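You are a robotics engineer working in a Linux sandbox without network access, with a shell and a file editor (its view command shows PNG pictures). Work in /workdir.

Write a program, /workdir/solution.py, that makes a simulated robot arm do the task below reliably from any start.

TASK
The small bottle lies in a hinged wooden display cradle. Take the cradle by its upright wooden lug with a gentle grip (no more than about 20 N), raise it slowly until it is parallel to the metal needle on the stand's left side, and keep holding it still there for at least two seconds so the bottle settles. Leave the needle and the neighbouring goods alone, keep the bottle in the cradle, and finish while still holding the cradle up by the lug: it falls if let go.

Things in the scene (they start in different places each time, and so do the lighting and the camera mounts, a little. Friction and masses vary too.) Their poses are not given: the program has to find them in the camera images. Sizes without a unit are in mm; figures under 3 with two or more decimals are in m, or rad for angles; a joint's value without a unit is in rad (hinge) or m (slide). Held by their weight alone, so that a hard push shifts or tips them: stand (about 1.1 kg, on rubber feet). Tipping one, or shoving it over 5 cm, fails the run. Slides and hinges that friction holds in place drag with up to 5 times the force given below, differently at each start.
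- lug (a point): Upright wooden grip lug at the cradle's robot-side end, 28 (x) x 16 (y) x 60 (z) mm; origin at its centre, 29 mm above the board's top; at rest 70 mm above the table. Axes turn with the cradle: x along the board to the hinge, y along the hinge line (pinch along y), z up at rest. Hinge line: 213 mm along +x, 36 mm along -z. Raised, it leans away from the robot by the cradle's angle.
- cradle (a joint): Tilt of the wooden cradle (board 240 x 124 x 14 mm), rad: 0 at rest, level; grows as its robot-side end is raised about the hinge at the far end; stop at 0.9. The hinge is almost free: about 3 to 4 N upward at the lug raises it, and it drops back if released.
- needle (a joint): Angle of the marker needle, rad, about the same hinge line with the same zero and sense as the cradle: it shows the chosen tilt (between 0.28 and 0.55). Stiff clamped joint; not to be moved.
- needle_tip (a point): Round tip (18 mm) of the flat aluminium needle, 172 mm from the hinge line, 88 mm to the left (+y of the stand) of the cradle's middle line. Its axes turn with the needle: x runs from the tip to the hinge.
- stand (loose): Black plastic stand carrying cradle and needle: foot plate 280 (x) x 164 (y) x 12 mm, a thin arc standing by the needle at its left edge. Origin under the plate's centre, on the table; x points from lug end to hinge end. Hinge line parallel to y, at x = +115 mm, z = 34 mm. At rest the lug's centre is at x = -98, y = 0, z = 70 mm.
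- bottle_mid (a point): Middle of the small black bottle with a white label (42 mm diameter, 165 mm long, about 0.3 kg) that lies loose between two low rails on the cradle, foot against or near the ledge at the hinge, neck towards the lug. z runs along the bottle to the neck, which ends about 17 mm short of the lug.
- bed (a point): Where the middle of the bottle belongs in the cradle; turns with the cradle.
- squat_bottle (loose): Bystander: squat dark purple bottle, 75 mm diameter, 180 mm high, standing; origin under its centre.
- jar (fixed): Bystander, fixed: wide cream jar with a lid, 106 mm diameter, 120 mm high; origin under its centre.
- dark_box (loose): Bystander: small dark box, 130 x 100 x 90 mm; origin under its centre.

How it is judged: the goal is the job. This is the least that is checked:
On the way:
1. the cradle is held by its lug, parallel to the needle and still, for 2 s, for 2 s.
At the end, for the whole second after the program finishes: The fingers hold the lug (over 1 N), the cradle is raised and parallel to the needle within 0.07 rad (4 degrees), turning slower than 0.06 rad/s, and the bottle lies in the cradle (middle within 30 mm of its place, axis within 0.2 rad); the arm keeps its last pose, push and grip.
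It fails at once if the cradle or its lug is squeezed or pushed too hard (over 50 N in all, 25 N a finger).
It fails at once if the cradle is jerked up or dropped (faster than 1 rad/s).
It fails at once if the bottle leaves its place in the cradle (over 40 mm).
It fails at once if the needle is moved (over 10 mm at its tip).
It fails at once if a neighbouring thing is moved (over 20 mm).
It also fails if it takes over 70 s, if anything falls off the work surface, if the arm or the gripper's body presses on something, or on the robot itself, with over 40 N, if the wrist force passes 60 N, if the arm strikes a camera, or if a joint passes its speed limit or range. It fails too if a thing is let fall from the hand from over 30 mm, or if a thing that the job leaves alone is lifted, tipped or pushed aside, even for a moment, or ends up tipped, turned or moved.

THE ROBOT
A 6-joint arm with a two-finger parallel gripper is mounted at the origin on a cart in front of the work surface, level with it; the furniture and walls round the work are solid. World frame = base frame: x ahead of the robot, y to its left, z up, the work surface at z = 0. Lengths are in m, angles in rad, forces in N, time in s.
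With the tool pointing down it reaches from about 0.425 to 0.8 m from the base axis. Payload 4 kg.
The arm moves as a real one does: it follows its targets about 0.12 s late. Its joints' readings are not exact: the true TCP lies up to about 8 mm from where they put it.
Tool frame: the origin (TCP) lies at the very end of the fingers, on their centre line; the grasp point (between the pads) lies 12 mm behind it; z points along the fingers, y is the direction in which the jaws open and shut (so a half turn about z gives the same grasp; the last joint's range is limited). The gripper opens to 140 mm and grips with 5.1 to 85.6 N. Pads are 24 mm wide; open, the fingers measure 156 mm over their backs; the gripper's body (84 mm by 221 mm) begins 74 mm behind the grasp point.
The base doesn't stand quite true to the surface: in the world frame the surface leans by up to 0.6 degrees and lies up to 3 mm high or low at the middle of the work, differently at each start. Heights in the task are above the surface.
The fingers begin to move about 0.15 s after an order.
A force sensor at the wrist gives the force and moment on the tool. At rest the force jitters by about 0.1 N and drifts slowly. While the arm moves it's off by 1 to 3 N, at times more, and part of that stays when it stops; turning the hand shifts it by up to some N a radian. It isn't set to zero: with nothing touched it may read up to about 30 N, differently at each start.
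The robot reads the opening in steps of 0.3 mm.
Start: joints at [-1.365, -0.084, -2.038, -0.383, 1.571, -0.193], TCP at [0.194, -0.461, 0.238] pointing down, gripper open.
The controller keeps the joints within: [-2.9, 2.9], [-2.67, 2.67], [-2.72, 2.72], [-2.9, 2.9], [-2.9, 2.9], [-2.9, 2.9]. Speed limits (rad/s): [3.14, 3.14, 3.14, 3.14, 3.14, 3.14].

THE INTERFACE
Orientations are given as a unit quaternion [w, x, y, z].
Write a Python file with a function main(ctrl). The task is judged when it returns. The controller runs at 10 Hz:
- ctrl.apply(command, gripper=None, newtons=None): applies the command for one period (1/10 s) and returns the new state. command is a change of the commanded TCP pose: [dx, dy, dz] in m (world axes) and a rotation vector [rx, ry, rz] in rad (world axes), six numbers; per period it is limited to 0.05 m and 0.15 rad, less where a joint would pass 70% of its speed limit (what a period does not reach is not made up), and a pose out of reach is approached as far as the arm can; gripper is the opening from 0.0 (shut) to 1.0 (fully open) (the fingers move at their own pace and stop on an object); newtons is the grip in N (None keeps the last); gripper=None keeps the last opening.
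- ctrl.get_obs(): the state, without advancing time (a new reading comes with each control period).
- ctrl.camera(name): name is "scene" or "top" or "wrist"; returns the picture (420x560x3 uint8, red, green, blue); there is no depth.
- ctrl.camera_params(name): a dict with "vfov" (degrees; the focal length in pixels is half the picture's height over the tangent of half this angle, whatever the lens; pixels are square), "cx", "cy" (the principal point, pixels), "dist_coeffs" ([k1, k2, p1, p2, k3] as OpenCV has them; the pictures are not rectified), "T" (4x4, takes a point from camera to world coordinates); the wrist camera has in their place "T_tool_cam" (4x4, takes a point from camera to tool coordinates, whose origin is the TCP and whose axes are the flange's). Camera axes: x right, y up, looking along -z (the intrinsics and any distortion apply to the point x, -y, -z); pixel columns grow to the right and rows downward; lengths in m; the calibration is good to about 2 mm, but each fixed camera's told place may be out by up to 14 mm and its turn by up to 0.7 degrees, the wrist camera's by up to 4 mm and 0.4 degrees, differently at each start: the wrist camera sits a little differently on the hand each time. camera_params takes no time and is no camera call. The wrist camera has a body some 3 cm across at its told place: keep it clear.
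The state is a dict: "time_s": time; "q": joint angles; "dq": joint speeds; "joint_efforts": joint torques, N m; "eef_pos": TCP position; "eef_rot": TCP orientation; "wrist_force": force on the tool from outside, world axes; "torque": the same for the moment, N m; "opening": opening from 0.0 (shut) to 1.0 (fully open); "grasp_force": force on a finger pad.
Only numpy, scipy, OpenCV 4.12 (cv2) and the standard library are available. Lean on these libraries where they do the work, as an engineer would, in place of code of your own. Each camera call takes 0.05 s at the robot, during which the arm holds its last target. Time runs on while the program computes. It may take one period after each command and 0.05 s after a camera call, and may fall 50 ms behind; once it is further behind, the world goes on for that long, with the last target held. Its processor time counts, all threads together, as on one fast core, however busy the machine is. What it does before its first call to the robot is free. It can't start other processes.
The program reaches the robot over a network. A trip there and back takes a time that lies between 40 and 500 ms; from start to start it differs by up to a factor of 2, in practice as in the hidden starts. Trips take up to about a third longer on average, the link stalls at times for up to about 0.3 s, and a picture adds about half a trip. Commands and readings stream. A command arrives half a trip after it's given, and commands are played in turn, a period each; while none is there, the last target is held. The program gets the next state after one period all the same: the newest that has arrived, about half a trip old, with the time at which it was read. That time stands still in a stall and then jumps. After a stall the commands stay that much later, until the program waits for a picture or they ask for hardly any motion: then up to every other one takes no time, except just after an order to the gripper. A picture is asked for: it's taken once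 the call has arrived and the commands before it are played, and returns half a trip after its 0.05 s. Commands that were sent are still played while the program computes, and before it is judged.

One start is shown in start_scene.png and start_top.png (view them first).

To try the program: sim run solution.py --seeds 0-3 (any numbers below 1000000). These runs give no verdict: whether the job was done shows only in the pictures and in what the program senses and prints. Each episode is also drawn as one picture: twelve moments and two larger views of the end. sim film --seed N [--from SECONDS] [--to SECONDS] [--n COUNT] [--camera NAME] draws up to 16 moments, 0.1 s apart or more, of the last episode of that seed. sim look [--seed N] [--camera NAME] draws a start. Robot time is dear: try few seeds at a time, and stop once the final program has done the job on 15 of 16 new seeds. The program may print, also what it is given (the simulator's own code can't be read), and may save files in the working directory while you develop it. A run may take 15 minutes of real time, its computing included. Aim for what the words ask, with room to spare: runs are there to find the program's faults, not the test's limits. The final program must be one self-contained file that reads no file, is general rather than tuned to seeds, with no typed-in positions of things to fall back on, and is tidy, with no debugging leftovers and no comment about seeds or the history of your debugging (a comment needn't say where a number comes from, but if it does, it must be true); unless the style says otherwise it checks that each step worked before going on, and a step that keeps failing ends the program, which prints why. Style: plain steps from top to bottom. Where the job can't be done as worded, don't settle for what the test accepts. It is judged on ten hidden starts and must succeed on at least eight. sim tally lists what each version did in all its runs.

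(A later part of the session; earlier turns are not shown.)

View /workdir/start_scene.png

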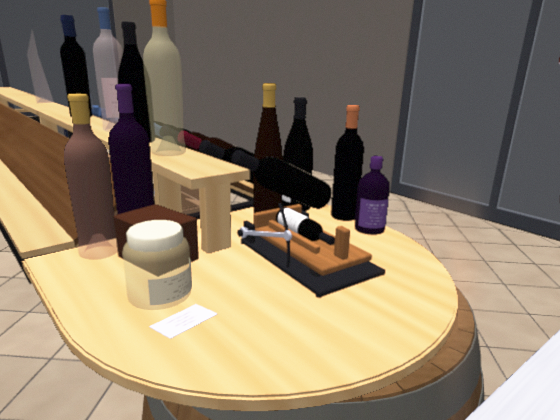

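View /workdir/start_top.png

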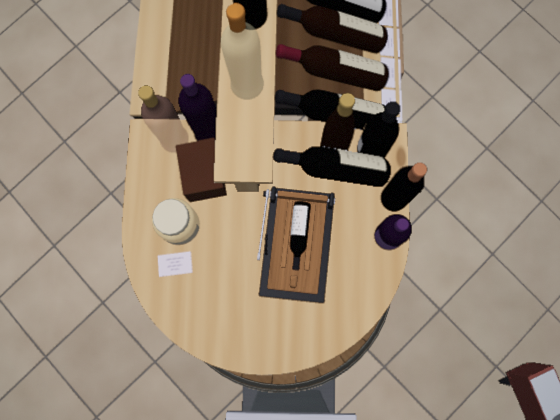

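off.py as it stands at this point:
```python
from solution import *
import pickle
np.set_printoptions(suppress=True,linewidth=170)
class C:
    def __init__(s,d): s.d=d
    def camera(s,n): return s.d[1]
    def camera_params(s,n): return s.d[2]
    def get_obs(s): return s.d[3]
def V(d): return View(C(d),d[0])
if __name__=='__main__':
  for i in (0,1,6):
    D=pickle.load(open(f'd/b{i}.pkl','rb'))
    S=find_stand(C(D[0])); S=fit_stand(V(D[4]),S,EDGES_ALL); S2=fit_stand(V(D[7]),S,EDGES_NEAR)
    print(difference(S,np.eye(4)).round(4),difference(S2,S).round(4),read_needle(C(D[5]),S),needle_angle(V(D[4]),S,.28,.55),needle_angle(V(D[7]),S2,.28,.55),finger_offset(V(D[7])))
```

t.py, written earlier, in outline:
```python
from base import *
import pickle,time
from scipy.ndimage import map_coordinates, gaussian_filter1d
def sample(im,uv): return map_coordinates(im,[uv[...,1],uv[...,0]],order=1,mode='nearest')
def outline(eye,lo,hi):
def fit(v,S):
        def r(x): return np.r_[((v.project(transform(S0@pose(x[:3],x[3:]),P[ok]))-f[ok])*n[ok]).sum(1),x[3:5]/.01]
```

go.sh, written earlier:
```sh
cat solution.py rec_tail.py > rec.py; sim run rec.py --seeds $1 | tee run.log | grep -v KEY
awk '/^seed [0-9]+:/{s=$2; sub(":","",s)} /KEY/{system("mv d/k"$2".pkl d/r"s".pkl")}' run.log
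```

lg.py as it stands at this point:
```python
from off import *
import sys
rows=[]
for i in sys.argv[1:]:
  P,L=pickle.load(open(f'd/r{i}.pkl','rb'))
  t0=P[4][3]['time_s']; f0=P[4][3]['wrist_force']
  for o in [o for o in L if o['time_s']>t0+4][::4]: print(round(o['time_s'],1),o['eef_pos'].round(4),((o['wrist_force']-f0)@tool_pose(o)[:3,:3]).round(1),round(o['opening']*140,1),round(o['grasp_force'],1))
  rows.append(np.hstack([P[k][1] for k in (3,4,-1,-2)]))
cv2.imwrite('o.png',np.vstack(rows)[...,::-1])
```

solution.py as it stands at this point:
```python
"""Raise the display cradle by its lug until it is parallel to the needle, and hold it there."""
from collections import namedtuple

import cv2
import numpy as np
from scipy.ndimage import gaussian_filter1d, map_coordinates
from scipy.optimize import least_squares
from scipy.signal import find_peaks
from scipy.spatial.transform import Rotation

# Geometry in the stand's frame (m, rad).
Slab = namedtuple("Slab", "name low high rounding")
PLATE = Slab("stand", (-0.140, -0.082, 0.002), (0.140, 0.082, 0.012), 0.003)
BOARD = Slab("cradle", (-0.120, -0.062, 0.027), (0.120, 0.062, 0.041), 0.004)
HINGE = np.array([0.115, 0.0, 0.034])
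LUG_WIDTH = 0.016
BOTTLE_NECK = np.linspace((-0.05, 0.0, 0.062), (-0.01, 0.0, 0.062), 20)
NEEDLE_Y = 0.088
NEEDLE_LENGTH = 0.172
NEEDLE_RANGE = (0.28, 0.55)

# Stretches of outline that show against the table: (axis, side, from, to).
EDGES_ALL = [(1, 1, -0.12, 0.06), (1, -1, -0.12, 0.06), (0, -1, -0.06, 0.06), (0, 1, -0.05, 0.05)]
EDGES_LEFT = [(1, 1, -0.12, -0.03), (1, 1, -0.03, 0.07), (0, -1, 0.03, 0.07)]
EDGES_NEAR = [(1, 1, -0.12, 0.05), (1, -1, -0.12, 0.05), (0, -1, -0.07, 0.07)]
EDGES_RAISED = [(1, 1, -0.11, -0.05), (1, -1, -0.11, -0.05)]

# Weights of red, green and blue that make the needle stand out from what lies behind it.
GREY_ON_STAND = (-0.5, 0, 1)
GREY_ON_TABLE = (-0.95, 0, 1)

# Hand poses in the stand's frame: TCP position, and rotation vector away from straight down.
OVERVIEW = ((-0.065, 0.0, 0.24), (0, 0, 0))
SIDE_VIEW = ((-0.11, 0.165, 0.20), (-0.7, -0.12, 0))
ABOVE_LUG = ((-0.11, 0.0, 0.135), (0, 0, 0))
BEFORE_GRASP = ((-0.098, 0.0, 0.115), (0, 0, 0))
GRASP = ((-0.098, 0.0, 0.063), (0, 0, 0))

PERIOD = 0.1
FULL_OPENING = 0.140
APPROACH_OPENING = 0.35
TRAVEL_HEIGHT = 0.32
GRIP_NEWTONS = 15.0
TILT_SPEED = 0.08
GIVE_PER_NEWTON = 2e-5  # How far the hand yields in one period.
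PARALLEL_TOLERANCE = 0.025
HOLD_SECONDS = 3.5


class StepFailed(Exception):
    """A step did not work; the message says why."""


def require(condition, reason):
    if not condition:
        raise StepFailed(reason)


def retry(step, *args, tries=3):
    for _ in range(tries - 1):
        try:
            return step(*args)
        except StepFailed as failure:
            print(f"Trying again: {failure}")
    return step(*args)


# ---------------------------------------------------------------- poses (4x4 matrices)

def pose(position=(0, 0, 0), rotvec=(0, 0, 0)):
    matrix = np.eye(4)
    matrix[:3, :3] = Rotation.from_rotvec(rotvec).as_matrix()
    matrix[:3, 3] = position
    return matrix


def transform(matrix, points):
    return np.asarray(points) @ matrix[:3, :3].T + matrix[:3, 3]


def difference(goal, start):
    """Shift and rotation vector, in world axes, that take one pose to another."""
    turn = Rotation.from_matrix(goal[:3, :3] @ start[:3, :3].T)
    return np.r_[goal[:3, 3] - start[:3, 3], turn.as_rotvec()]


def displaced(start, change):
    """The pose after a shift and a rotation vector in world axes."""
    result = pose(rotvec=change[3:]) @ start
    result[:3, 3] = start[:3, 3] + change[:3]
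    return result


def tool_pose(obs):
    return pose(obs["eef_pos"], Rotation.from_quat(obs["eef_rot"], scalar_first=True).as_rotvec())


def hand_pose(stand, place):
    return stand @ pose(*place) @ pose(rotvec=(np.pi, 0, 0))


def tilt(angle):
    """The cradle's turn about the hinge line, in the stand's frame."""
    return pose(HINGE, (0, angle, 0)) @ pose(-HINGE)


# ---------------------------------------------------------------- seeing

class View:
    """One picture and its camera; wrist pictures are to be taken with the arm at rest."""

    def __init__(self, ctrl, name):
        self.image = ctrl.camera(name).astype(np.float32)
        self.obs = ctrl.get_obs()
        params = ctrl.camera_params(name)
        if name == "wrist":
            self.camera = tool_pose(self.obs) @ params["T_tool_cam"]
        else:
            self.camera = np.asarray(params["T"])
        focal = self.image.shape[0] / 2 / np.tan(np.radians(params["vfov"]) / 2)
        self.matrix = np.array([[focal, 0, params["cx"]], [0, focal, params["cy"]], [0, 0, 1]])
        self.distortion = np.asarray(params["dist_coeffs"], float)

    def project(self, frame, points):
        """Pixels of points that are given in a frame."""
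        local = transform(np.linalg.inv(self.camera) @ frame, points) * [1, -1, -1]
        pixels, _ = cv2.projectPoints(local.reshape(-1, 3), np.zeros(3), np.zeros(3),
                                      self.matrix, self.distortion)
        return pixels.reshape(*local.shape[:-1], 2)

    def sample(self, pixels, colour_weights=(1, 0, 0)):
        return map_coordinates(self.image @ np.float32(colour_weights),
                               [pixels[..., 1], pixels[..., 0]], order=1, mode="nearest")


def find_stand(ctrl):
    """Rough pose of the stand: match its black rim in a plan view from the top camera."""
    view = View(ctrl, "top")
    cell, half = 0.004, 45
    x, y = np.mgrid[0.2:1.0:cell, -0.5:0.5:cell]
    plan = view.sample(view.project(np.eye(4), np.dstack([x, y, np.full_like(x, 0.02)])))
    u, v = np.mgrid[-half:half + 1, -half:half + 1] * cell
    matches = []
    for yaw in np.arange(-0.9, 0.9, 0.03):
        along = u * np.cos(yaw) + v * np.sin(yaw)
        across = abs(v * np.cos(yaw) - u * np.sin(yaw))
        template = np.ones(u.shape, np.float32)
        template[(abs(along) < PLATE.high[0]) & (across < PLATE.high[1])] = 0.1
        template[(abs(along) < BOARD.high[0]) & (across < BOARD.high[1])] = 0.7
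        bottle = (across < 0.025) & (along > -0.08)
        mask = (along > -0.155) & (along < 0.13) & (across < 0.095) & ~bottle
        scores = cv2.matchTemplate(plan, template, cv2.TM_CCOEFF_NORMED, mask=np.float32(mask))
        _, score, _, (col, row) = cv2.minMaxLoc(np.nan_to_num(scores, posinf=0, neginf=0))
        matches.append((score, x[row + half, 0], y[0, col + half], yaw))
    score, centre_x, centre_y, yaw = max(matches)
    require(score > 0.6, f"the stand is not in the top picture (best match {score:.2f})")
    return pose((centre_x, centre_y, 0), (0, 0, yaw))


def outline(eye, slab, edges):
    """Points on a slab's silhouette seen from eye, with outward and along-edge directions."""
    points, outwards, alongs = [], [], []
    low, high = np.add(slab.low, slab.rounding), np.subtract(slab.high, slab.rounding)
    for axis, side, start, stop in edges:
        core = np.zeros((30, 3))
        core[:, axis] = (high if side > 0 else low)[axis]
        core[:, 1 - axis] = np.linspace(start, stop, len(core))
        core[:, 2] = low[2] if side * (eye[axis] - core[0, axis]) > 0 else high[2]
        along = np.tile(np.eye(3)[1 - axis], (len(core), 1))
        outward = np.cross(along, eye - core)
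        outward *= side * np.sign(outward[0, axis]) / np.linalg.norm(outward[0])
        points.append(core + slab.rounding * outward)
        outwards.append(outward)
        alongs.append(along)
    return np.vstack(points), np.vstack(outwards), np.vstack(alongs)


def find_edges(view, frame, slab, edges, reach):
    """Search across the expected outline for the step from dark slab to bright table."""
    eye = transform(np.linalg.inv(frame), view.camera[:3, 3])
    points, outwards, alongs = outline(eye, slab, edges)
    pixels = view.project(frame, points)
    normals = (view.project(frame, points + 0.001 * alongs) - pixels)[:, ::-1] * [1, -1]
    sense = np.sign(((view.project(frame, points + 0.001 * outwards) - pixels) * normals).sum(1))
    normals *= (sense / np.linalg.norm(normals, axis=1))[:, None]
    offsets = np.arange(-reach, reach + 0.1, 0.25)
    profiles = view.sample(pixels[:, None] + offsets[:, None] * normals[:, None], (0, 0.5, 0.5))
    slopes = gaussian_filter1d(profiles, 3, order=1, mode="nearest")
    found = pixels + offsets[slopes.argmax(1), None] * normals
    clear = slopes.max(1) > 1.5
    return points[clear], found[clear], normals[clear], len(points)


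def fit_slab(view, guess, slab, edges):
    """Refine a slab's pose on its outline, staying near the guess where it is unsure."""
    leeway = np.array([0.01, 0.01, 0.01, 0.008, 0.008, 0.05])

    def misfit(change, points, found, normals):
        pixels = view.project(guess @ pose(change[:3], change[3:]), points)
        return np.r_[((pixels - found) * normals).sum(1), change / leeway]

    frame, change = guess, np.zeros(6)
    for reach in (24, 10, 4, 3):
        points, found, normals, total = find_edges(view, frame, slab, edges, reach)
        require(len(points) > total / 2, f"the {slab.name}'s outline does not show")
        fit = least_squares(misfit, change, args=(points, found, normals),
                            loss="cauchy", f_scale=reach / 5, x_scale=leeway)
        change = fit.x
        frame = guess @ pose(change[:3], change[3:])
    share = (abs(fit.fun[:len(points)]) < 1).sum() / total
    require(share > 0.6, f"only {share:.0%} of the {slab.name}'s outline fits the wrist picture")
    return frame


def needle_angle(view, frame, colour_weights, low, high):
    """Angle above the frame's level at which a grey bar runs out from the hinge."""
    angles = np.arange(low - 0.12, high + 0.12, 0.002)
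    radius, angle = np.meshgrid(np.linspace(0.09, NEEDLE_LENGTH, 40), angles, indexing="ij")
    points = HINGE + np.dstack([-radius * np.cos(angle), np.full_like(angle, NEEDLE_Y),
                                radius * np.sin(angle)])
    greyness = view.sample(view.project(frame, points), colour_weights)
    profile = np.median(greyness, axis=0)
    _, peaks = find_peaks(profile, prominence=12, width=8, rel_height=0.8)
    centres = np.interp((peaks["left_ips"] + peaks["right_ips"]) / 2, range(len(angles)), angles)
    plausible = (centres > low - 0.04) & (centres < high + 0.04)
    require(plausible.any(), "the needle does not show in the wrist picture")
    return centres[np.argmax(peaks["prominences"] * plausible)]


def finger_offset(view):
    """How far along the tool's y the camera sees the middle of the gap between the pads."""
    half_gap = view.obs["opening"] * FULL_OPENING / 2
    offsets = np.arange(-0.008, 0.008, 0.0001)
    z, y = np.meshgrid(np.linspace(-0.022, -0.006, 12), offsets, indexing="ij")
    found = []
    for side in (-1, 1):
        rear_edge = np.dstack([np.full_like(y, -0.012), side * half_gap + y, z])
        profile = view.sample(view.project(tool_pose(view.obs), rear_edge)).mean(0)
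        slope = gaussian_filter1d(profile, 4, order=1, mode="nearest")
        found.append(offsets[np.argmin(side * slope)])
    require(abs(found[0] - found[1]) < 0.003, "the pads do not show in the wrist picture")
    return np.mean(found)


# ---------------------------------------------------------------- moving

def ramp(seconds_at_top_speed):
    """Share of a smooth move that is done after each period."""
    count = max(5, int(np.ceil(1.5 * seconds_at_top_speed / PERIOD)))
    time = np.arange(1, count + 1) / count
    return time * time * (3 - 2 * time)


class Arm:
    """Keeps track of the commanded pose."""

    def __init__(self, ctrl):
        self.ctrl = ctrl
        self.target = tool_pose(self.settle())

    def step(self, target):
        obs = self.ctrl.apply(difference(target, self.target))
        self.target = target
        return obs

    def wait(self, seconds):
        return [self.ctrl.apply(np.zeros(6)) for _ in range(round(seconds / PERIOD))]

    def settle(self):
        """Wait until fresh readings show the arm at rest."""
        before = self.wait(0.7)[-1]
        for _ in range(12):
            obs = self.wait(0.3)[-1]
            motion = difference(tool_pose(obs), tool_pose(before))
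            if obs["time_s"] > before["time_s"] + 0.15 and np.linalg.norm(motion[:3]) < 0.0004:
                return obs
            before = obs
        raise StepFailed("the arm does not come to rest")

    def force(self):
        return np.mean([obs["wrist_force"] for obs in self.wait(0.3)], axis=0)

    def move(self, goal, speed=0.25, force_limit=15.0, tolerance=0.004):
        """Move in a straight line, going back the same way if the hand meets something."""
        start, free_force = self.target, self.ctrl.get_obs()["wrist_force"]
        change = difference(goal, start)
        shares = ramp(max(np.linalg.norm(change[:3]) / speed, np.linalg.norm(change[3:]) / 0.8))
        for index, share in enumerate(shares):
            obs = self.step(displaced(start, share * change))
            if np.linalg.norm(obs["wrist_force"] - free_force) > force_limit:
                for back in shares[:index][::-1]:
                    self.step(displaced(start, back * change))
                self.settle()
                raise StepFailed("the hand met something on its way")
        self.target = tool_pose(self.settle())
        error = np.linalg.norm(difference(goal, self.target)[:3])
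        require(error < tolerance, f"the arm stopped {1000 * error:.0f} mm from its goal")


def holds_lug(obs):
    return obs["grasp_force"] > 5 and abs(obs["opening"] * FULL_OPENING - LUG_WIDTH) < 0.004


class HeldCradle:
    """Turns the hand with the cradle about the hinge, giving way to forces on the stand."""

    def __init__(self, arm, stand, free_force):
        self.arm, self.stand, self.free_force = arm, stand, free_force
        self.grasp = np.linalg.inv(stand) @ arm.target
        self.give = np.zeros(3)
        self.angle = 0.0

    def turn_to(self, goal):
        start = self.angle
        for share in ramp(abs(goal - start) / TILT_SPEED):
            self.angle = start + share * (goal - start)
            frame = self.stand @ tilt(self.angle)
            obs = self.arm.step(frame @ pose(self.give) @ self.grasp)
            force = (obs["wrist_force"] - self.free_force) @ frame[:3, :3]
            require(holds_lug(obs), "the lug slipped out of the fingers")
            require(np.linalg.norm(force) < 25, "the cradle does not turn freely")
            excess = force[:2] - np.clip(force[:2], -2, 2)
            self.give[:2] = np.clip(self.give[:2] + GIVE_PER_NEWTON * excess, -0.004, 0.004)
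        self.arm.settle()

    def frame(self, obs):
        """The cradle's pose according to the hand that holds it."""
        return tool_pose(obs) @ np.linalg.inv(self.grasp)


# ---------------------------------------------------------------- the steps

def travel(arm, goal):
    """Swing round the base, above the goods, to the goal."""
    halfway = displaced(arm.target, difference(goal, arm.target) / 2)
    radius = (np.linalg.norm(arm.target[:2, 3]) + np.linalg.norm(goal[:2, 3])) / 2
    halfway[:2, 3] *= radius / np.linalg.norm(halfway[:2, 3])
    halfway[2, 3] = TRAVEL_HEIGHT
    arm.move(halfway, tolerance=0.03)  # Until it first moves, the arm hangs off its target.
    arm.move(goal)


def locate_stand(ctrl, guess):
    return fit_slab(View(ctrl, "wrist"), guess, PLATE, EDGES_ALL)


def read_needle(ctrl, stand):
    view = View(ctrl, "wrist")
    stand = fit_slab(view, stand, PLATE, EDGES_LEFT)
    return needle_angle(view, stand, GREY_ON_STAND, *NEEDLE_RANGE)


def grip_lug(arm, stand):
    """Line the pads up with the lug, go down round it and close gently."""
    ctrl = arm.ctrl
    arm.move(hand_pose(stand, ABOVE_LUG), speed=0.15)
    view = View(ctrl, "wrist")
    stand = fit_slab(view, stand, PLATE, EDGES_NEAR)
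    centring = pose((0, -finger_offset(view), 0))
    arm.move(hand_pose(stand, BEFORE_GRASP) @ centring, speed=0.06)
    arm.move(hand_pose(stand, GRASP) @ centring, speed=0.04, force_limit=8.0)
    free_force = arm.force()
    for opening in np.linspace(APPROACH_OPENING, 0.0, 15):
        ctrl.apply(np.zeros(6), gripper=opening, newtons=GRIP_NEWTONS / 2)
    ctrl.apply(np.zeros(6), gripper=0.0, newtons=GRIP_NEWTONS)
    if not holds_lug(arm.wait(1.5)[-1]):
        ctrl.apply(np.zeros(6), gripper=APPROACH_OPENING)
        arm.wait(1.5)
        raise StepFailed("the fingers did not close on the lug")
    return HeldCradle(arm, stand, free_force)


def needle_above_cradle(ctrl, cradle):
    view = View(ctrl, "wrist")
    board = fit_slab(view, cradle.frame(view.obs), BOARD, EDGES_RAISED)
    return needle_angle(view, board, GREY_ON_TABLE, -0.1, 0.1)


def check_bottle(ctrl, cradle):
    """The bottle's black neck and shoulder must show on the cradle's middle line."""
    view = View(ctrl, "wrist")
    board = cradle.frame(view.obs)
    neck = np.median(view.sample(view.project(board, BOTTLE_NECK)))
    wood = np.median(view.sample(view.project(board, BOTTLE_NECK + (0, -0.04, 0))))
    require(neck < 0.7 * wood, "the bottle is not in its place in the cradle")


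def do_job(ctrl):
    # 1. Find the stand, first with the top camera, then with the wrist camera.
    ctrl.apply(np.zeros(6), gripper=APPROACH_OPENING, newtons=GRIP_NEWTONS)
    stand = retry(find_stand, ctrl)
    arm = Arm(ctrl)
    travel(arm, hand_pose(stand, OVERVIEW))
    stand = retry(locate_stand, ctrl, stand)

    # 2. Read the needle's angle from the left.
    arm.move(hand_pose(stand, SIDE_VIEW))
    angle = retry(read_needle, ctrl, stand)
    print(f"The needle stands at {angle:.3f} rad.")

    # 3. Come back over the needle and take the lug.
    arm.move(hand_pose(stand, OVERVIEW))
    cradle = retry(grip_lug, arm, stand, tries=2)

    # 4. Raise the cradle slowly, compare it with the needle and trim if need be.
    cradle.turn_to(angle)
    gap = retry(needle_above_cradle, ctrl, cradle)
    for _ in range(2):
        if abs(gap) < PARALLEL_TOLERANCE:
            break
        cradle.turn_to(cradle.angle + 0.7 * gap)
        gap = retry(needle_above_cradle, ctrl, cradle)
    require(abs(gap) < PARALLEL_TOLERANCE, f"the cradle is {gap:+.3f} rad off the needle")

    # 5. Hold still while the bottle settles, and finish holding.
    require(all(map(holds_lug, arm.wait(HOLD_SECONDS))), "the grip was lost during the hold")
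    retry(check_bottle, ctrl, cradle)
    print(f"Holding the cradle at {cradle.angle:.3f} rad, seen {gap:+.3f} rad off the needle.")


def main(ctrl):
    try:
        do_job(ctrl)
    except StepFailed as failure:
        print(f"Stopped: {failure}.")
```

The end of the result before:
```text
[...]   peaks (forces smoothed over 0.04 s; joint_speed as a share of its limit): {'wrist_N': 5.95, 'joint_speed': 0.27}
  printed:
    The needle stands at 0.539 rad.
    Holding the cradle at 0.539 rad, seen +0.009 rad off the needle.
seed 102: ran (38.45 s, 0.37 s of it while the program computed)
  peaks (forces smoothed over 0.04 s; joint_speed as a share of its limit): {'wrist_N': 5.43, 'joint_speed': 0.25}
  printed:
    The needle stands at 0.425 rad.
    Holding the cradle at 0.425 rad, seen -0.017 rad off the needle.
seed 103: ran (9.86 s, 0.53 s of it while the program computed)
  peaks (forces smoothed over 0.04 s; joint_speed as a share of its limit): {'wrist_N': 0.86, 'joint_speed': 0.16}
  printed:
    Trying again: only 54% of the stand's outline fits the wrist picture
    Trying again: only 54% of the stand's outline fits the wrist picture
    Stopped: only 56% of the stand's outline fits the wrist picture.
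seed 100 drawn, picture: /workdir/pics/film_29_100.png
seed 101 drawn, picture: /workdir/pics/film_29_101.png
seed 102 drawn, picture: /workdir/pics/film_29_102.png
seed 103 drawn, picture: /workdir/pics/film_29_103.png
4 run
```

```bash
cd /workdir; bash go.sh 103; cat > an4.py <<'E'
from off import *
from t import box
P,L=pickle.load(open(f'd/r103.pkl','rb')); S=find_stand(C(P[1])); print(difference(S,np.eye(4))); o=[]
for d in P[1:3]:
  v=V(d); im=cv2.resize(d[1],None,fx=2,fy=2,interpolation=cv2.INTER_CUBIC)
  class W: project=lambda p:v.project(np.eye(4),p)
  box(im,W,S,PLATE.low,PLATE.high,(0,255,0),2); o.append(im)
for p in find_edges(v,S,PLATE,EDGES_ALL,24)[1]: cv2.circle(im,(2*p).astype(int),2,(255,0,0),-1)
cv2.imwrite('o.png',np.hstack(o)[...,::-1])
E
python3 an4.py
```

View /workdir/o.png

```text
seed 103: ran (10.87 s, 0.53 s of it while the program computed)
  peaks (forces smoothed over 0.04 s; joint_speed as a share of its limit): {'wrist_N': 0.87, 'joint_speed': 0.16}
  printed:
    Trying again: only 53% of the stand's outline fits the wrist picture
    Trying again: only 53% of the stand's outline fits the wrist picture
    Stopped: only 53% of the stand's outline fits the wrist picture.
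seed 103 drawn, picture: /workdir/pics/film_30_103.png
1 run
[0.56  0.012 0.    0.    0.    0.24 ]
```

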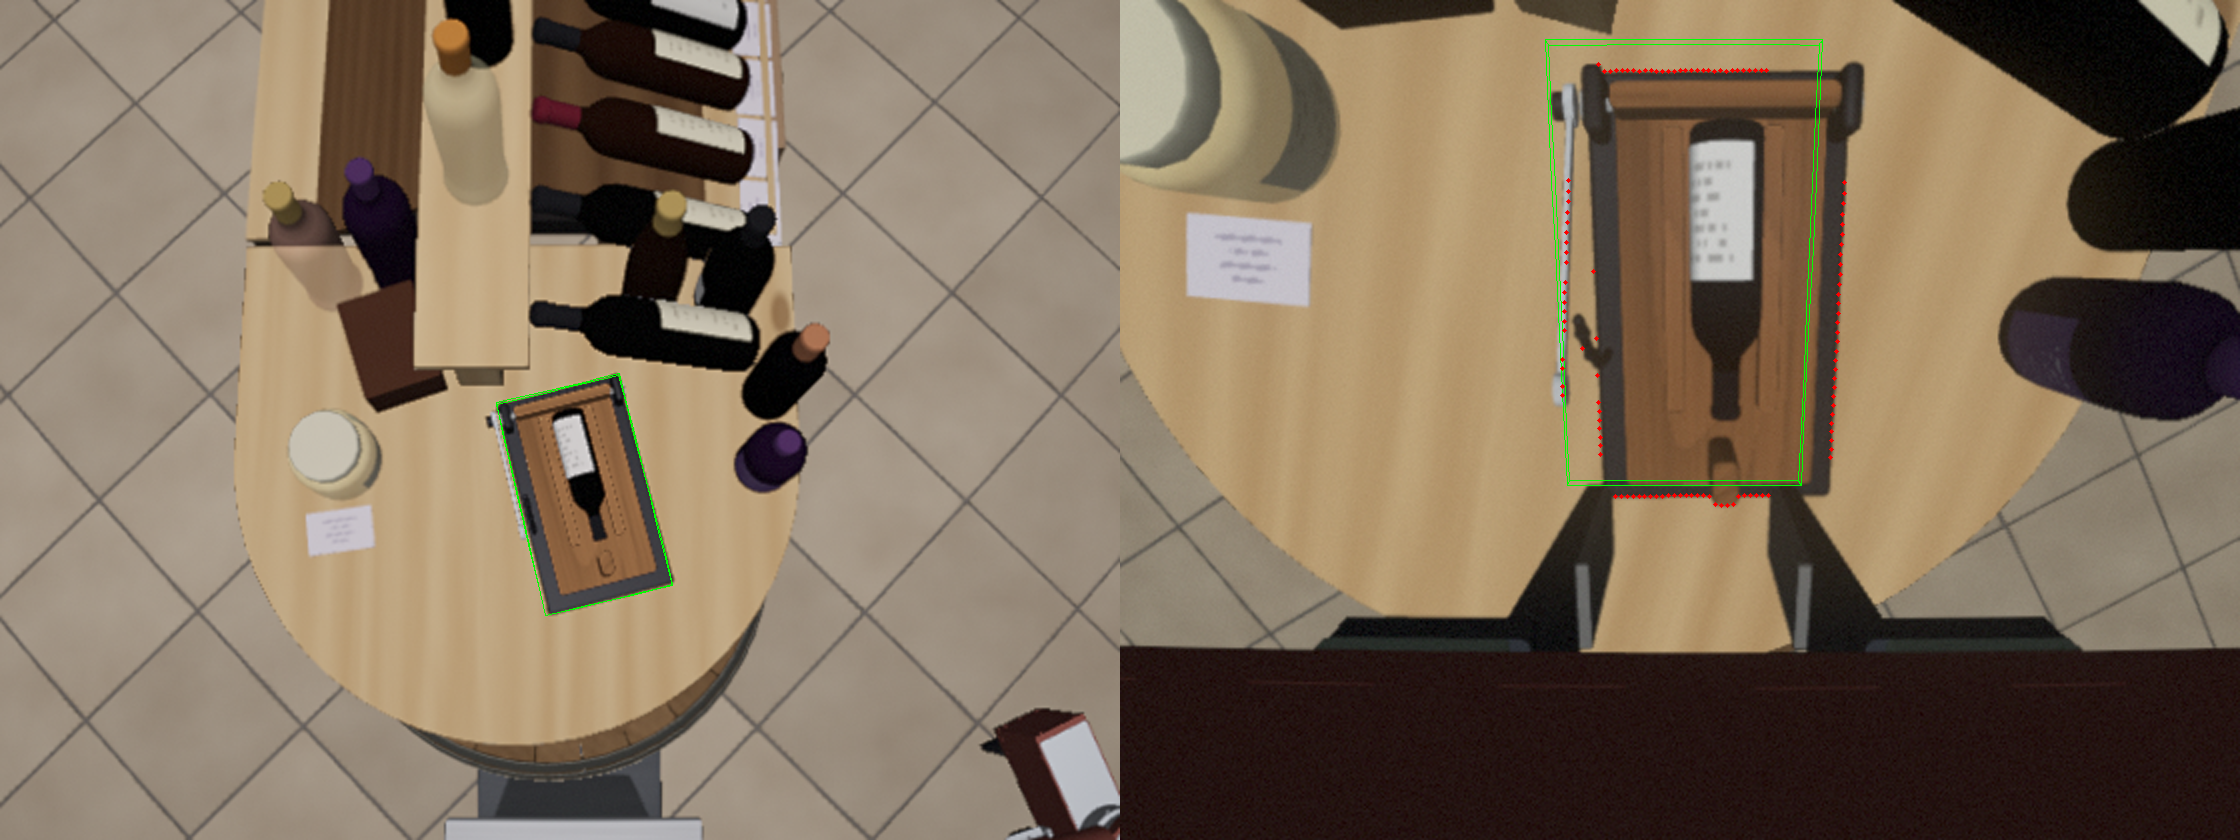

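```bash
cd /workdir; python3 - <<'E'
s=open('solution.py').read()
def rep(a,b):
    global s
    assert a in s,a
    s=s.replace(a,b)
rep("(24, 10, 4, 3)","(12, 6, 3, 3)")
rep("def find_edges(",'''def slide_onto_plate(view, guess):
    """Shift the guess over the table to where its outline is dark inside and bright outside."""
    eye = transform(np.linalg.inv(guess), view.camera[:3, 3])
    points, outwards, _ = outline(eye, PLATE, EDGES_ALL)
    steps = np.arange(-0.048, 0.049, 0.003)
    shifts = np.array([(x, y, 0) for x in steps for y in steps])
    inside, outside = (
        view.sample(view.project(guess, shifts[:, None] + (points + margin * outwards)[::3]))
        for margin in (-0.004, 0.004))
    return guess @ pose(shifts[np.argmax((outside - inside).sum(1))])


def find_edges(''')
rep('''    return fit_slab(View(ctrl, "wrist"), guess, PLATE, EDGES_ALL)''','''    view = View(ctrl, "wrist")
    return fit_slab(view, slide_onto_plate(view, guess), PLATE, EDGES_ALL)''')
rep("(-0.065, 0.0, 0.24)","(-0.07, 0.0, 0.26)")
open('solution.py','w').write(s)
E
cat > st.py <<'E'
from off import *
import solution,re,time
rng=np.random.default_rng(0); sh=[]
def rq(c,r):
    m=re.search(r'(\d+)%',r)
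    if m: sh.append(int(m[1]))
    if not c: print('FAIL',r)
solution.require=rq
for i in (103,0,1,2,3,4,5,6,7,10,14,20,23):
  P,L=pickle.load(open(f'd/r{i}.pkl','rb')); S0=find_stand(C(P[1])); t=time.process_time(); S=locate_stand(C(P[2]),S0); t=time.process_time()-t; sh.clear()
  e=[abs(difference(locate_stand(C(P[2]),pose((*(S[:2,3]+rng.uniform(-.04,.04,2)),rng.uniform(-.004,.004)),(0,0,difference(S,np.eye(4))[5]+rng.uniform(-.04,.04)))),S)) for _ in range(25)]
  m=min(sh); sh.clear()
  if i!=103:
    a=read_needle(C(P[3]),S); S2=fit_slab(V(P[4]),S,PLATE,EDGES_NEAR); B=fit_slab(V(P[5]),S2@tilt(a),BOARD,EDGES_RAISED); v=V(P[5])
    sh+=[round(float(a),3),round(float(np.median(v.sample(v.project(B,BOTTLE_NECK)))/np.median(v.sample(v.project(B,BOTTLE_NECK+(0,-.04,0))))),2)]
  print(i,round(t,2),(1e3*np.max(e,0)).round(1),m,sh)
E
python3 st.py
```

```text
103 0.05 [0.  0.  0.1 0.3 0.4 0.3] 90 []
0 0.04 [0.1 0.  0.  0.3 0.5 0.4] 93 [100, 96, 100, 0.335, 0.05]
1 0.05 [0.  0.  0.1 0.9 1.2 0.4] 92 [100, 96, 100, 0.401, 0.24]
2 0.04 [0.  0.  0.  0.3 0.4 0.2] 94 [100, 94, 100, 0.411, 0.03]
3 0.04 [0.  0.  0.  0.3 0.2 0.5] 92 [100, 96, 100, 0.328, 0.08]
4 0.05 [0.  0.  0.  0.3 1.  0.2] 93 [100, 93, 100, 0.302, 0.17]
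5 0.05 [0.  0.  0.  1.4 0.4 0.2] 94 [100, 88, 100, 0.303, 0.05]
6 0.05 [0.1 0.  0.1 0.7 1.4 0.4] 93 [100, 96, 100, 0.377, 0.08]
7 0.04 [0.  0.  0.  0.4 0.4 0.2] 94 [100, 94, 100, 0.47, 0.1]
10 0.04 [0.  0.  0.1 0.3 0.2 0.5] 94 [100, 96, 100, 0.514, 0.03]
14 0.05 [0.  0.  0.1 0.5 0.3 0.3] 93 [100, 94, 100, 0.478, 0.24]
20 0.04 [0.  0.  0.  0.3 0.3 0.3] 93 [100, 94, 100, 0.549, 0.21]
23 0.05 [0.  0.  0.  0.2 0.2 0.2] 92 [100, 94, 100, 0.352, 0.11]
```

```bash
cd /workdir; sim run solution.py --seeds 103,200,201,202,203,204,205 | tee f1.log
```

```text
seed 103: ran (38.98 s, 0.41 s of it while the program computed)
  peaks (forces smoothed over 0.04 s; joint_speed as a share of its limit): {'wrist_N': 5.68, 'joint_speed': 0.26}
  printed:
    The needle stands at 0.467 rad.
    Holding the cradle at 0.467 rad, seen -0.004 rad off the needle.
seed 200: ran (36.6 s, 0.42 s of it while the program computed)
  peaks (forces smoothed over 0.04 s; joint_speed as a share of its limit): {'wrist_N': 5.8, 'joint_speed': 0.27}
  printed:
    The needle stands at 0.351 rad.
    Holding the cradle at 0.351 rad, seen -0.003 rad off the needle.
seed 201: ran (40.89 s, 0.42 s of it while the program computed)
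  peaks (forces smoothed over 0.04 s; joint_speed as a share of its limit): {'wrist_N': 6.39, 'joint_speed': 0.26}
  printed:
    The needle stands at 0.550 rad.
    Holding the cradle at 0.550 rad, seen -0.013 rad off the needle.
seed 202: ran (39.59 s, 0.45 s of it while the program computed)
  peaks (forces smoothed over 0.04 s; joint_speed as a share of its limit): {'wrist_N': 5.81, 'joint_speed': 0.27}
  printed:
    The needle stands at 0.514 rad.
    Holding the cradle at 0.514 rad, seen -0.001 rad off the needle.
seed 203: ran (38.2 s, 0.42 s of it while the program computed)
  peaks (forces smoothed over 0.04 s; joint_speed as a share of its limit): {'wrist_N': 5.59, 'joint_speed': 0.24}
  printed:
    The needle stands at 0.404 rad.
    Holding the cradle at 0.404 rad, seen -0.009 rad off the needle.
seed 204: ran (37.36 s, 0.43 s of it while the program computed)
  peaks (forces smoothed over 0.04 s; joint_speed as a share of its limit): {'wrist_N': 5.45, 'joint_speed': 0.27}
  printed:
    The needle stands at 0.400 rad.
    Holding the cradle at 0.400 rad, seen -0.005 rad off the needle.
seed 205: ran (34.93 s, 0.44 s of it while the program computed)
  peaks (forces smoothed over 0.04 s; joint_speed as a share of its limit): {'wrist_N': 5.44, 'joint_speed': 0.26}
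  printed:
    The needle stands at 0.282 rad.
    Holding the cradle at 0.282 rad, seen -0.004 rad off the needle.
seed 103 drawn, picture: /workdir/pics/film_37_103.png
seed 200 drawn, picture: /workdir/pics/film_37_200.png
seed 201 drawn, picture: /workdir/pics/film_37_201.png
seed 202 drawn, picture: /workdir/pics/film_37_202.png
seed 203 drawn, picture: /workdir/pics/film_37_203.png
seed 204 drawn, picture: /workdir/pics/film_37_204.png
seed 205 drawn, picture: /workdir/pics/film_37_205.png
7 run
```

```bash
cd /workdir; sim run solution.py --seeds 206-210 | tee f2.log | grep -v drawn; grep -q Stopped f2.log || sim run solution.py --seeds 211-215 | tee f3.log | grep -v drawn
```

```text
seed 206: ran (38.23 s, 0.44 s of it while the program computed)
  peaks (forces smoothed over 0.04 s; joint_speed as a share of its limit): {'wrist_N': 6.15, 'joint_speed': 0.26}
  printed:
    The needle stands at 0.423 rad.
    Holding the cradle at 0.423 rad, seen -0.013 rad off the needle.
seed 207: ran (37.26 s, 0.44 s of it while the program computed)
  peaks (forces smoothed over 0.04 s; joint_speed as a share of its limit): {'wrist_N': 5.48, 'joint_speed': 0.28}
  printed:
    The needle stands at 0.364 rad.
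    Holding the cradle at 0.364 rad, seen -0.011 rad off the needle.
seed 208: ran (40.08 s, 0.44 s of it while the program computed)
  peaks (forces smoothed over 0.04 s; joint_speed as a share of its limit): {'wrist_N': 6.73, 'joint_speed': 0.26}
  printed:
    The needle stands at 0.544 rad.
    Holding the cradle at 0.544 rad, seen -0.016 rad off the needle.
seed 209: ran (39.21 s, 0.43 s of it while the program computed)
  peaks (forces smoothed over 0.04 s; joint_speed as a share of its limit): {'wrist_N': 5.76, 'joint_speed': 0.28}
  printed:
    The needle stands at 0.480 rad.
    Holding the cradle at 0.480 rad, seen -0.008 rad off the needle.
seed 210: ran (36.32 s, 0.38 s of it while the program computed)
  peaks (forces smoothed over 0.04 s; joint_speed as a share of its limit): {'wrist_N': 5.86, 'joint_speed': 0.29}
  printed:
    The needle stands at 0.302 rad.
    Holding the cradle at 0.302 rad, seen -0.002 rad off the needle.
5 run
seed 211: ran (36.23 s, 0.45 s of it while the program computed)
  peaks (forces smoothed over 0.04 s; joint_speed as a share of its limit): {'wrist_N': 5.6, 'joint_speed': 0.28}
  printed:
    The needle stands at 0.294 rad.
    Holding the cradle at 0.294 rad, seen -0.011 rad off the needle.
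seed 212: ran (39.08 s, 0.45 s of it while the program computed)
  peaks (forces smoothed over 0.04 s; joint_speed as a share of its limit): {'wrist_N': 5.95, 'joint_speed': 0.26}
  printed:
    The needle stands at 0.478 rad.
    Holding the cradle at 0.478 rad, seen +0.011 rad off the needle.
seed 213: ran (38.13 s, 0.44 s of it while the program computed)
  peaks (forces smoothed over 0.04 s; joint_speed as a share of its limit): {'wrist_N': 5.51, 'joint_speed': 0.25}
  printed:
    The needle stands at 0.401 rad.
    Holding the cradle at 0.401 rad, seen -0.006 rad off the needle.
seed 214: ran (35.23 s, 0.4 s of it while the program computed)
  peaks (forces smoothed over 0.04 s; joint_speed as a share of its limit): {'wrist_N': 5.83, 'joint_speed': 0.28}
  printed:
    The needle stands at 0.296 rad.
    Holding the cradle at 0.296 rad, seen -0.015 rad off the needle.
seed 215: ran (37.59 s, 0.38 s of it while the program computed)
  peaks (forces smoothed over 0.04 s; joint_speed as a share of its limit): {'wrist_N': 5.71, 'joint_speed': 0.25}
  printed:
    The needle stands at 0.381 rad.
    Holding the cradle at 0.381 rad, seen -0.013 rad off the needle.
5 run
```

```bash
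cd /workdir; python3 - <<'E'
import cv2,glob,numpy as np
T=[]
for s in range(200,216):
    im=cv2.imread(glob.glob(f'pics/film_*_{s}.png')[0]); a,b=im[:225,:300],im[450:675,900:]
    T.append(cv2.resize(np.hstack([x[45:175,45:235] for x in (b,cv2.convertScaleAbs(cv2.absdiff(a,b),alpha=3))]),None,fx=1.8,fy=1.8,interpolation=cv2.INTER_CUBIC))
T+=[0*T[0]]*2
cv2.imwrite('o.png',np.vstack([np.hstack(T[k:k+3]) for k in range(0,18,3)]))
E
sim tally solution.py; sed -n 1,55p solution.py; sed -n '/the steps/,$p' solution.py
```

View /workdir/o.png

```text
version 1, cap.py: 8 runs, on seeds 0-7; peak wrist force 0 N, highest fall 0 mm, largest shift of a thing to be left alone 0 mm
version 2, cap2.py: 3 runs, on seeds 0-1,6; peak wrist force 4 N, highest fall 0 mm, largest shift of a thing to be left alone 0 mm
version 3, rec.py: 2 runs, on seeds 0-1; peak wrist force 1 N, highest fall 0 mm, largest shift of a thing to be left alone 0 mm
version 4, rec.py: 2 runs, on seeds 0-1; peak wrist force 7 N, highest fall 0 mm, largest shift of a thing to be left alone 1 mm
version 5, rec.py: 6 runs, on seeds 2-7; peak wrist force 8 N, highest fall 0 mm, largest shift of a thing to be left alone 2 mm
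version 6, rec.py: 4 runs, on seeds 10,14,20,23; peak wrist force 9 N, highest fall 0 mm, largest shift of a thing to be left alone 1 mm
version 7, solution.py: 4 runs, on seeds 100-103; peak wrist force 6 N, highest fall 0 mm, largest shift of a thing to be left alone 2 mm
version 8, rec.py: 1 runs, on seeds 103; peak wrist force 1 N, highest fall 0 mm, largest shift of a thing to be left alone 0 mm
version 9, solution.py as it stands: 17 runs, on seeds 103,200-215; peak wrist force 7 N, highest fall 0 mm, largest shift of a thing to be left alone 2 mm
"""Raise the display cradle by its lug until it is parallel to the needle, and hold it there."""
from collections import namedtuple

import cv2
import numpy as np
from scipy.ndimage import gaussian_filter1d, map_coordinates
from scipy.optimize import least_squares
from scipy.signal import find_peaks
from scipy.spatial.transform import Rotation

# Geometry in the stand's frame (m, rad).
Slab = namedtuple("Slab", "name low high rounding")
PLATE = Slab("stand", (-0.140, -0.082, 0.002), (0.140, 0.082, 0.012), 0.003)
BOARD = Slab("cradle", (-0.120, -0.062, 0.027), (0.120, 0.062, 0.041), 0.004)
HINGE = np.array([0.115, 0.0, 0.034])
LUG_WIDTH = 0.016
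BOTTLE_NECK = np.linspace((-0.05, 0.0, 0.062), (-0.01, 0.0, 0.062), 20)
NEEDLE_Y = 0.088
NEEDLE_LENGTH = 0.172
NEEDLE_RANGE = (0.28, 0.55)

# Stretches of outline that show against the table: (axis, side, from, to).
EDGES_ALL = [(1, 1, -0.12, 0.06), (1, -1, -0.12, 0.06), (0, -1, -0.06, 0.06), (0, 1, -0.05, 0.05)]
EDGES_LEFT = [(1, 1, -0.12, -0.03), (1, 1, -0.03, 0.07), (0, -1, 0.03, 0.07)]
EDGES_NEAR = [(1, 1, -0.12, 0.05), (1, -1, -0.12, 0.05), (0, -1, -0.07, 0.07)]
EDGES_RAISED = [(1, 1, -0.11, -0.05), (1, -1, -0.11, -0.05)]

# Weights of red, green and blue that make the needle stand out from what lies behind it.
GREY_ON_STAND = (-0.5, 0, 1)
GREY_ON_TABLE = (-0.95, 0, 1)

# Hand poses in the stand's frame: TCP position, and rotation vector away from straight down.
OVERVIEW = ((-0.07, 0.0, 0.26), (0, 0, 0))
SIDE_VIEW = ((-0.11, 0.165, 0.20), (-0.7, -0.12, 0))
ABOVE_LUG = ((-0.11, 0.0, 0.135), (0, 0, 0))
BEFORE_GRASP = ((-0.098, 0.0, 0.115), (0, 0, 0))
GRASP = ((-0.098, 0.0, 0.063), (0, 0, 0))

PERIOD = 0.1
FULL_OPENING = 0.140
APPROACH_OPENING = 0.35
TRAVEL_HEIGHT = 0.32
GRIP_NEWTONS = 15.0
TILT_SPEED = 0.08
GIVE_PER_NEWTON = 2e-5  # How far the hand yields in one period.
PARALLEL_TOLERANCE = 0.025
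HOLD_SECONDS = 3.5


class StepFailed(Exception):
    """A step did not work; the message says why."""


def require(condition, reason):
    if not condition:
# ---------------------------------------------------------------- the steps

def travel(arm, goal):
    """Swing round the base, above the goods, to the goal."""
    halfway = displaced(arm.target, difference(goal, arm.target) / 2)
    radius = (np.linalg.norm(arm.target[:2, 3]) + np.linalg.norm(goal[:2, 3])) / 2
    halfway[:2, 3] *= radius / np.linalg.norm(halfway[:2, 3])
    halfway[2, 3] = TRAVEL_HEIGHT
    arm.move(halfway, tolerance=0.03)  # Until it first moves, the arm hangs off its target.
    arm.move(goal)


def locate_stand(ctrl, guess):
    view = View(ctrl, "wrist")
    return fit_slab(view, slide_onto_plate(view, guess), PLATE, EDGES_ALL)


def read_needle(ctrl, stand):
    view = View(ctrl, "wrist")
    stand = fit_slab(view, stand, PLATE, EDGES_LEFT)
    return needle_angle(view, stand, GREY_ON_STAND, *NEEDLE_RANGE)


def grip_lug(arm, stand):
    """Line the pads up with the lug, go down round it and close gently."""
    ctrl = arm.ctrl
    arm.move(hand_pose(stand, ABOVE_LUG), speed=0.15)
    view = View(ctrl, "wrist")
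    stand = fit_slab(view, stand, PLATE, EDGES_NEAR)
    centring = pose((0, -finger_offset(view), 0))
    arm.move(hand_pose(stand, BEFORE_GRASP) @ centring, speed=0.06)
    arm.move(hand_pose(stand, GRASP) @ centring, speed=0.04, force_limit=8.0)
    free_force = arm.force()
    for opening in np.linspace(APPROACH_OPENING, 0.0, 15):
        ctrl.apply(np.zeros(6), gripper=opening, newtons=GRIP_NEWTONS / 2)
    ctrl.apply(np.zeros(6), gripper=0.0, newtons=GRIP_NEWTONS)
    if not holds_lug(arm.wait(1.5)[-1]):
        ctrl.apply(np.zeros(6), gripper=APPROACH_OPENING)
        arm.wait(1.5)
        raise StepFailed("the fingers did not close on the lug")
    return HeldCradle(arm, stand, free_force)


def needle_above_cradle(ctrl, cradle):
    view = View(ctrl, "wrist")
    board = fit_slab(view, cradle.frame(view.obs), BOARD, EDGES_RAISED)
    return needle_angle(view, board, GREY_ON_TABLE, -0.1, 0.1)


def check_bottle(ctrl, cradle):
    """The bottle's black neck and shoulder must show on the cradle's middle line."""
    view = View(ctrl, "wrist")
    board = cradle.frame(view.obs)
    neck = np.median(view.sample(view.project(board, BOTTLE_NECK)))
    wood = np.median(view.sample(view.project(board, BOTTLE_NECK + (0, -0.04, 0))))
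    require(neck < 0.7 * wood, "the bottle is not in its place in the cradle")


def do_job(ctrl):
    # 1. Find the stand, first with the top camera, then with the wrist camera.
    ctrl.apply(np.zeros(6), gripper=APPROACH_OPENING, newtons=GRIP_NEWTONS)
    stand = retry(find_stand, ctrl)
    arm = Arm(ctrl)
    travel(arm, hand_pose(stand, OVERVIEW))
    stand = retry(locate_stand, ctrl, stand)

    # 2. Read the needle's angle from the left.
    arm.move(hand_pose(stand, SIDE_VIEW))
    angle = retry(read_needle, ctrl, stand)
    print(f"The needle stands at {angle:.3f} rad.")

    # 3. Come back over the needle and take the lug.
    arm.move(hand_pose(stand, OVERVIEW))
    cradle = retry(grip_lug, arm, stand, tries=2)

    # 4. Raise the cradle slowly, compare it with the needle and trim if need be.
    cradle.turn_to(angle)
    gap = retry(needle_above_cradle, ctrl, cradle)
    for _ in range(2):
        if abs(gap) < PARALLEL_TOLERANCE:
            break
        cradle.turn_to(cradle.angle + 0.7 * gap)
        gap = retry(needle_above_cradle, ctrl, cradle)
    require(abs(gap) < PARALLEL_TOLERANCE, f"the cradle is {gap:+.3f} rad off the needle")

    # 5. Hold still while the bottle settles, and finish holding.
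    require(all(map(holds_lug, arm.wait(HOLD_SECONDS))), "the grip was lost during the hold")
    retry(check_bottle, ctrl, cradle)
    print(f"Holding the cradle at {cradle.angle:.3f} rad, seen {gap:+.3f} rad off the needle.")


def main(ctrl):
    try:
        do_job(ctrl)
    except StepFailed as failure:
        print(f"Stopped: {failure}.")
```

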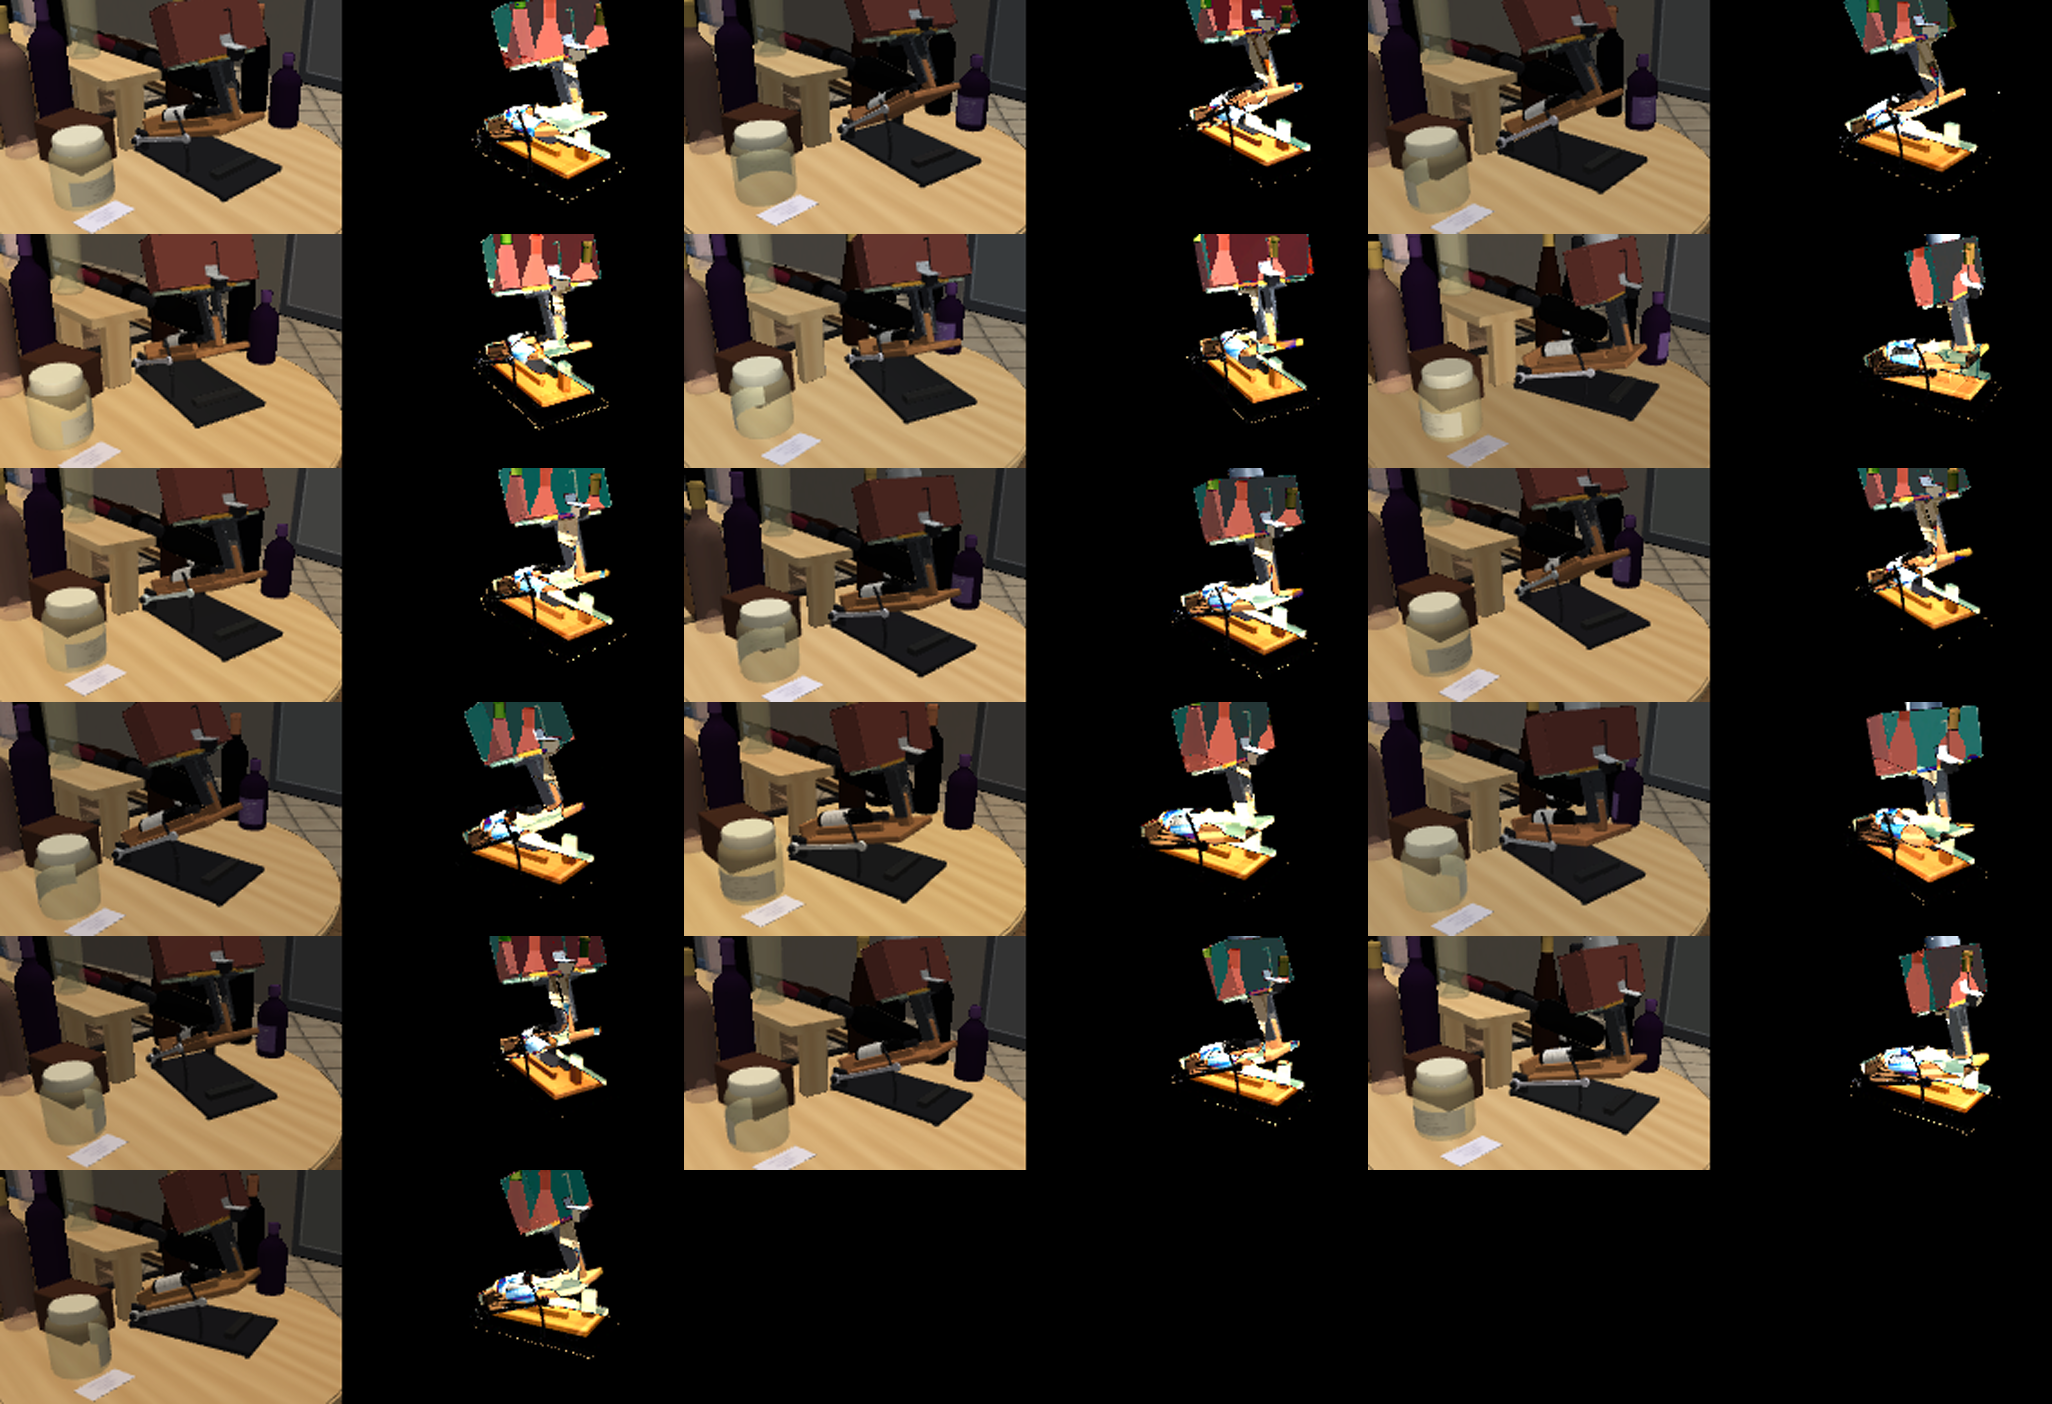

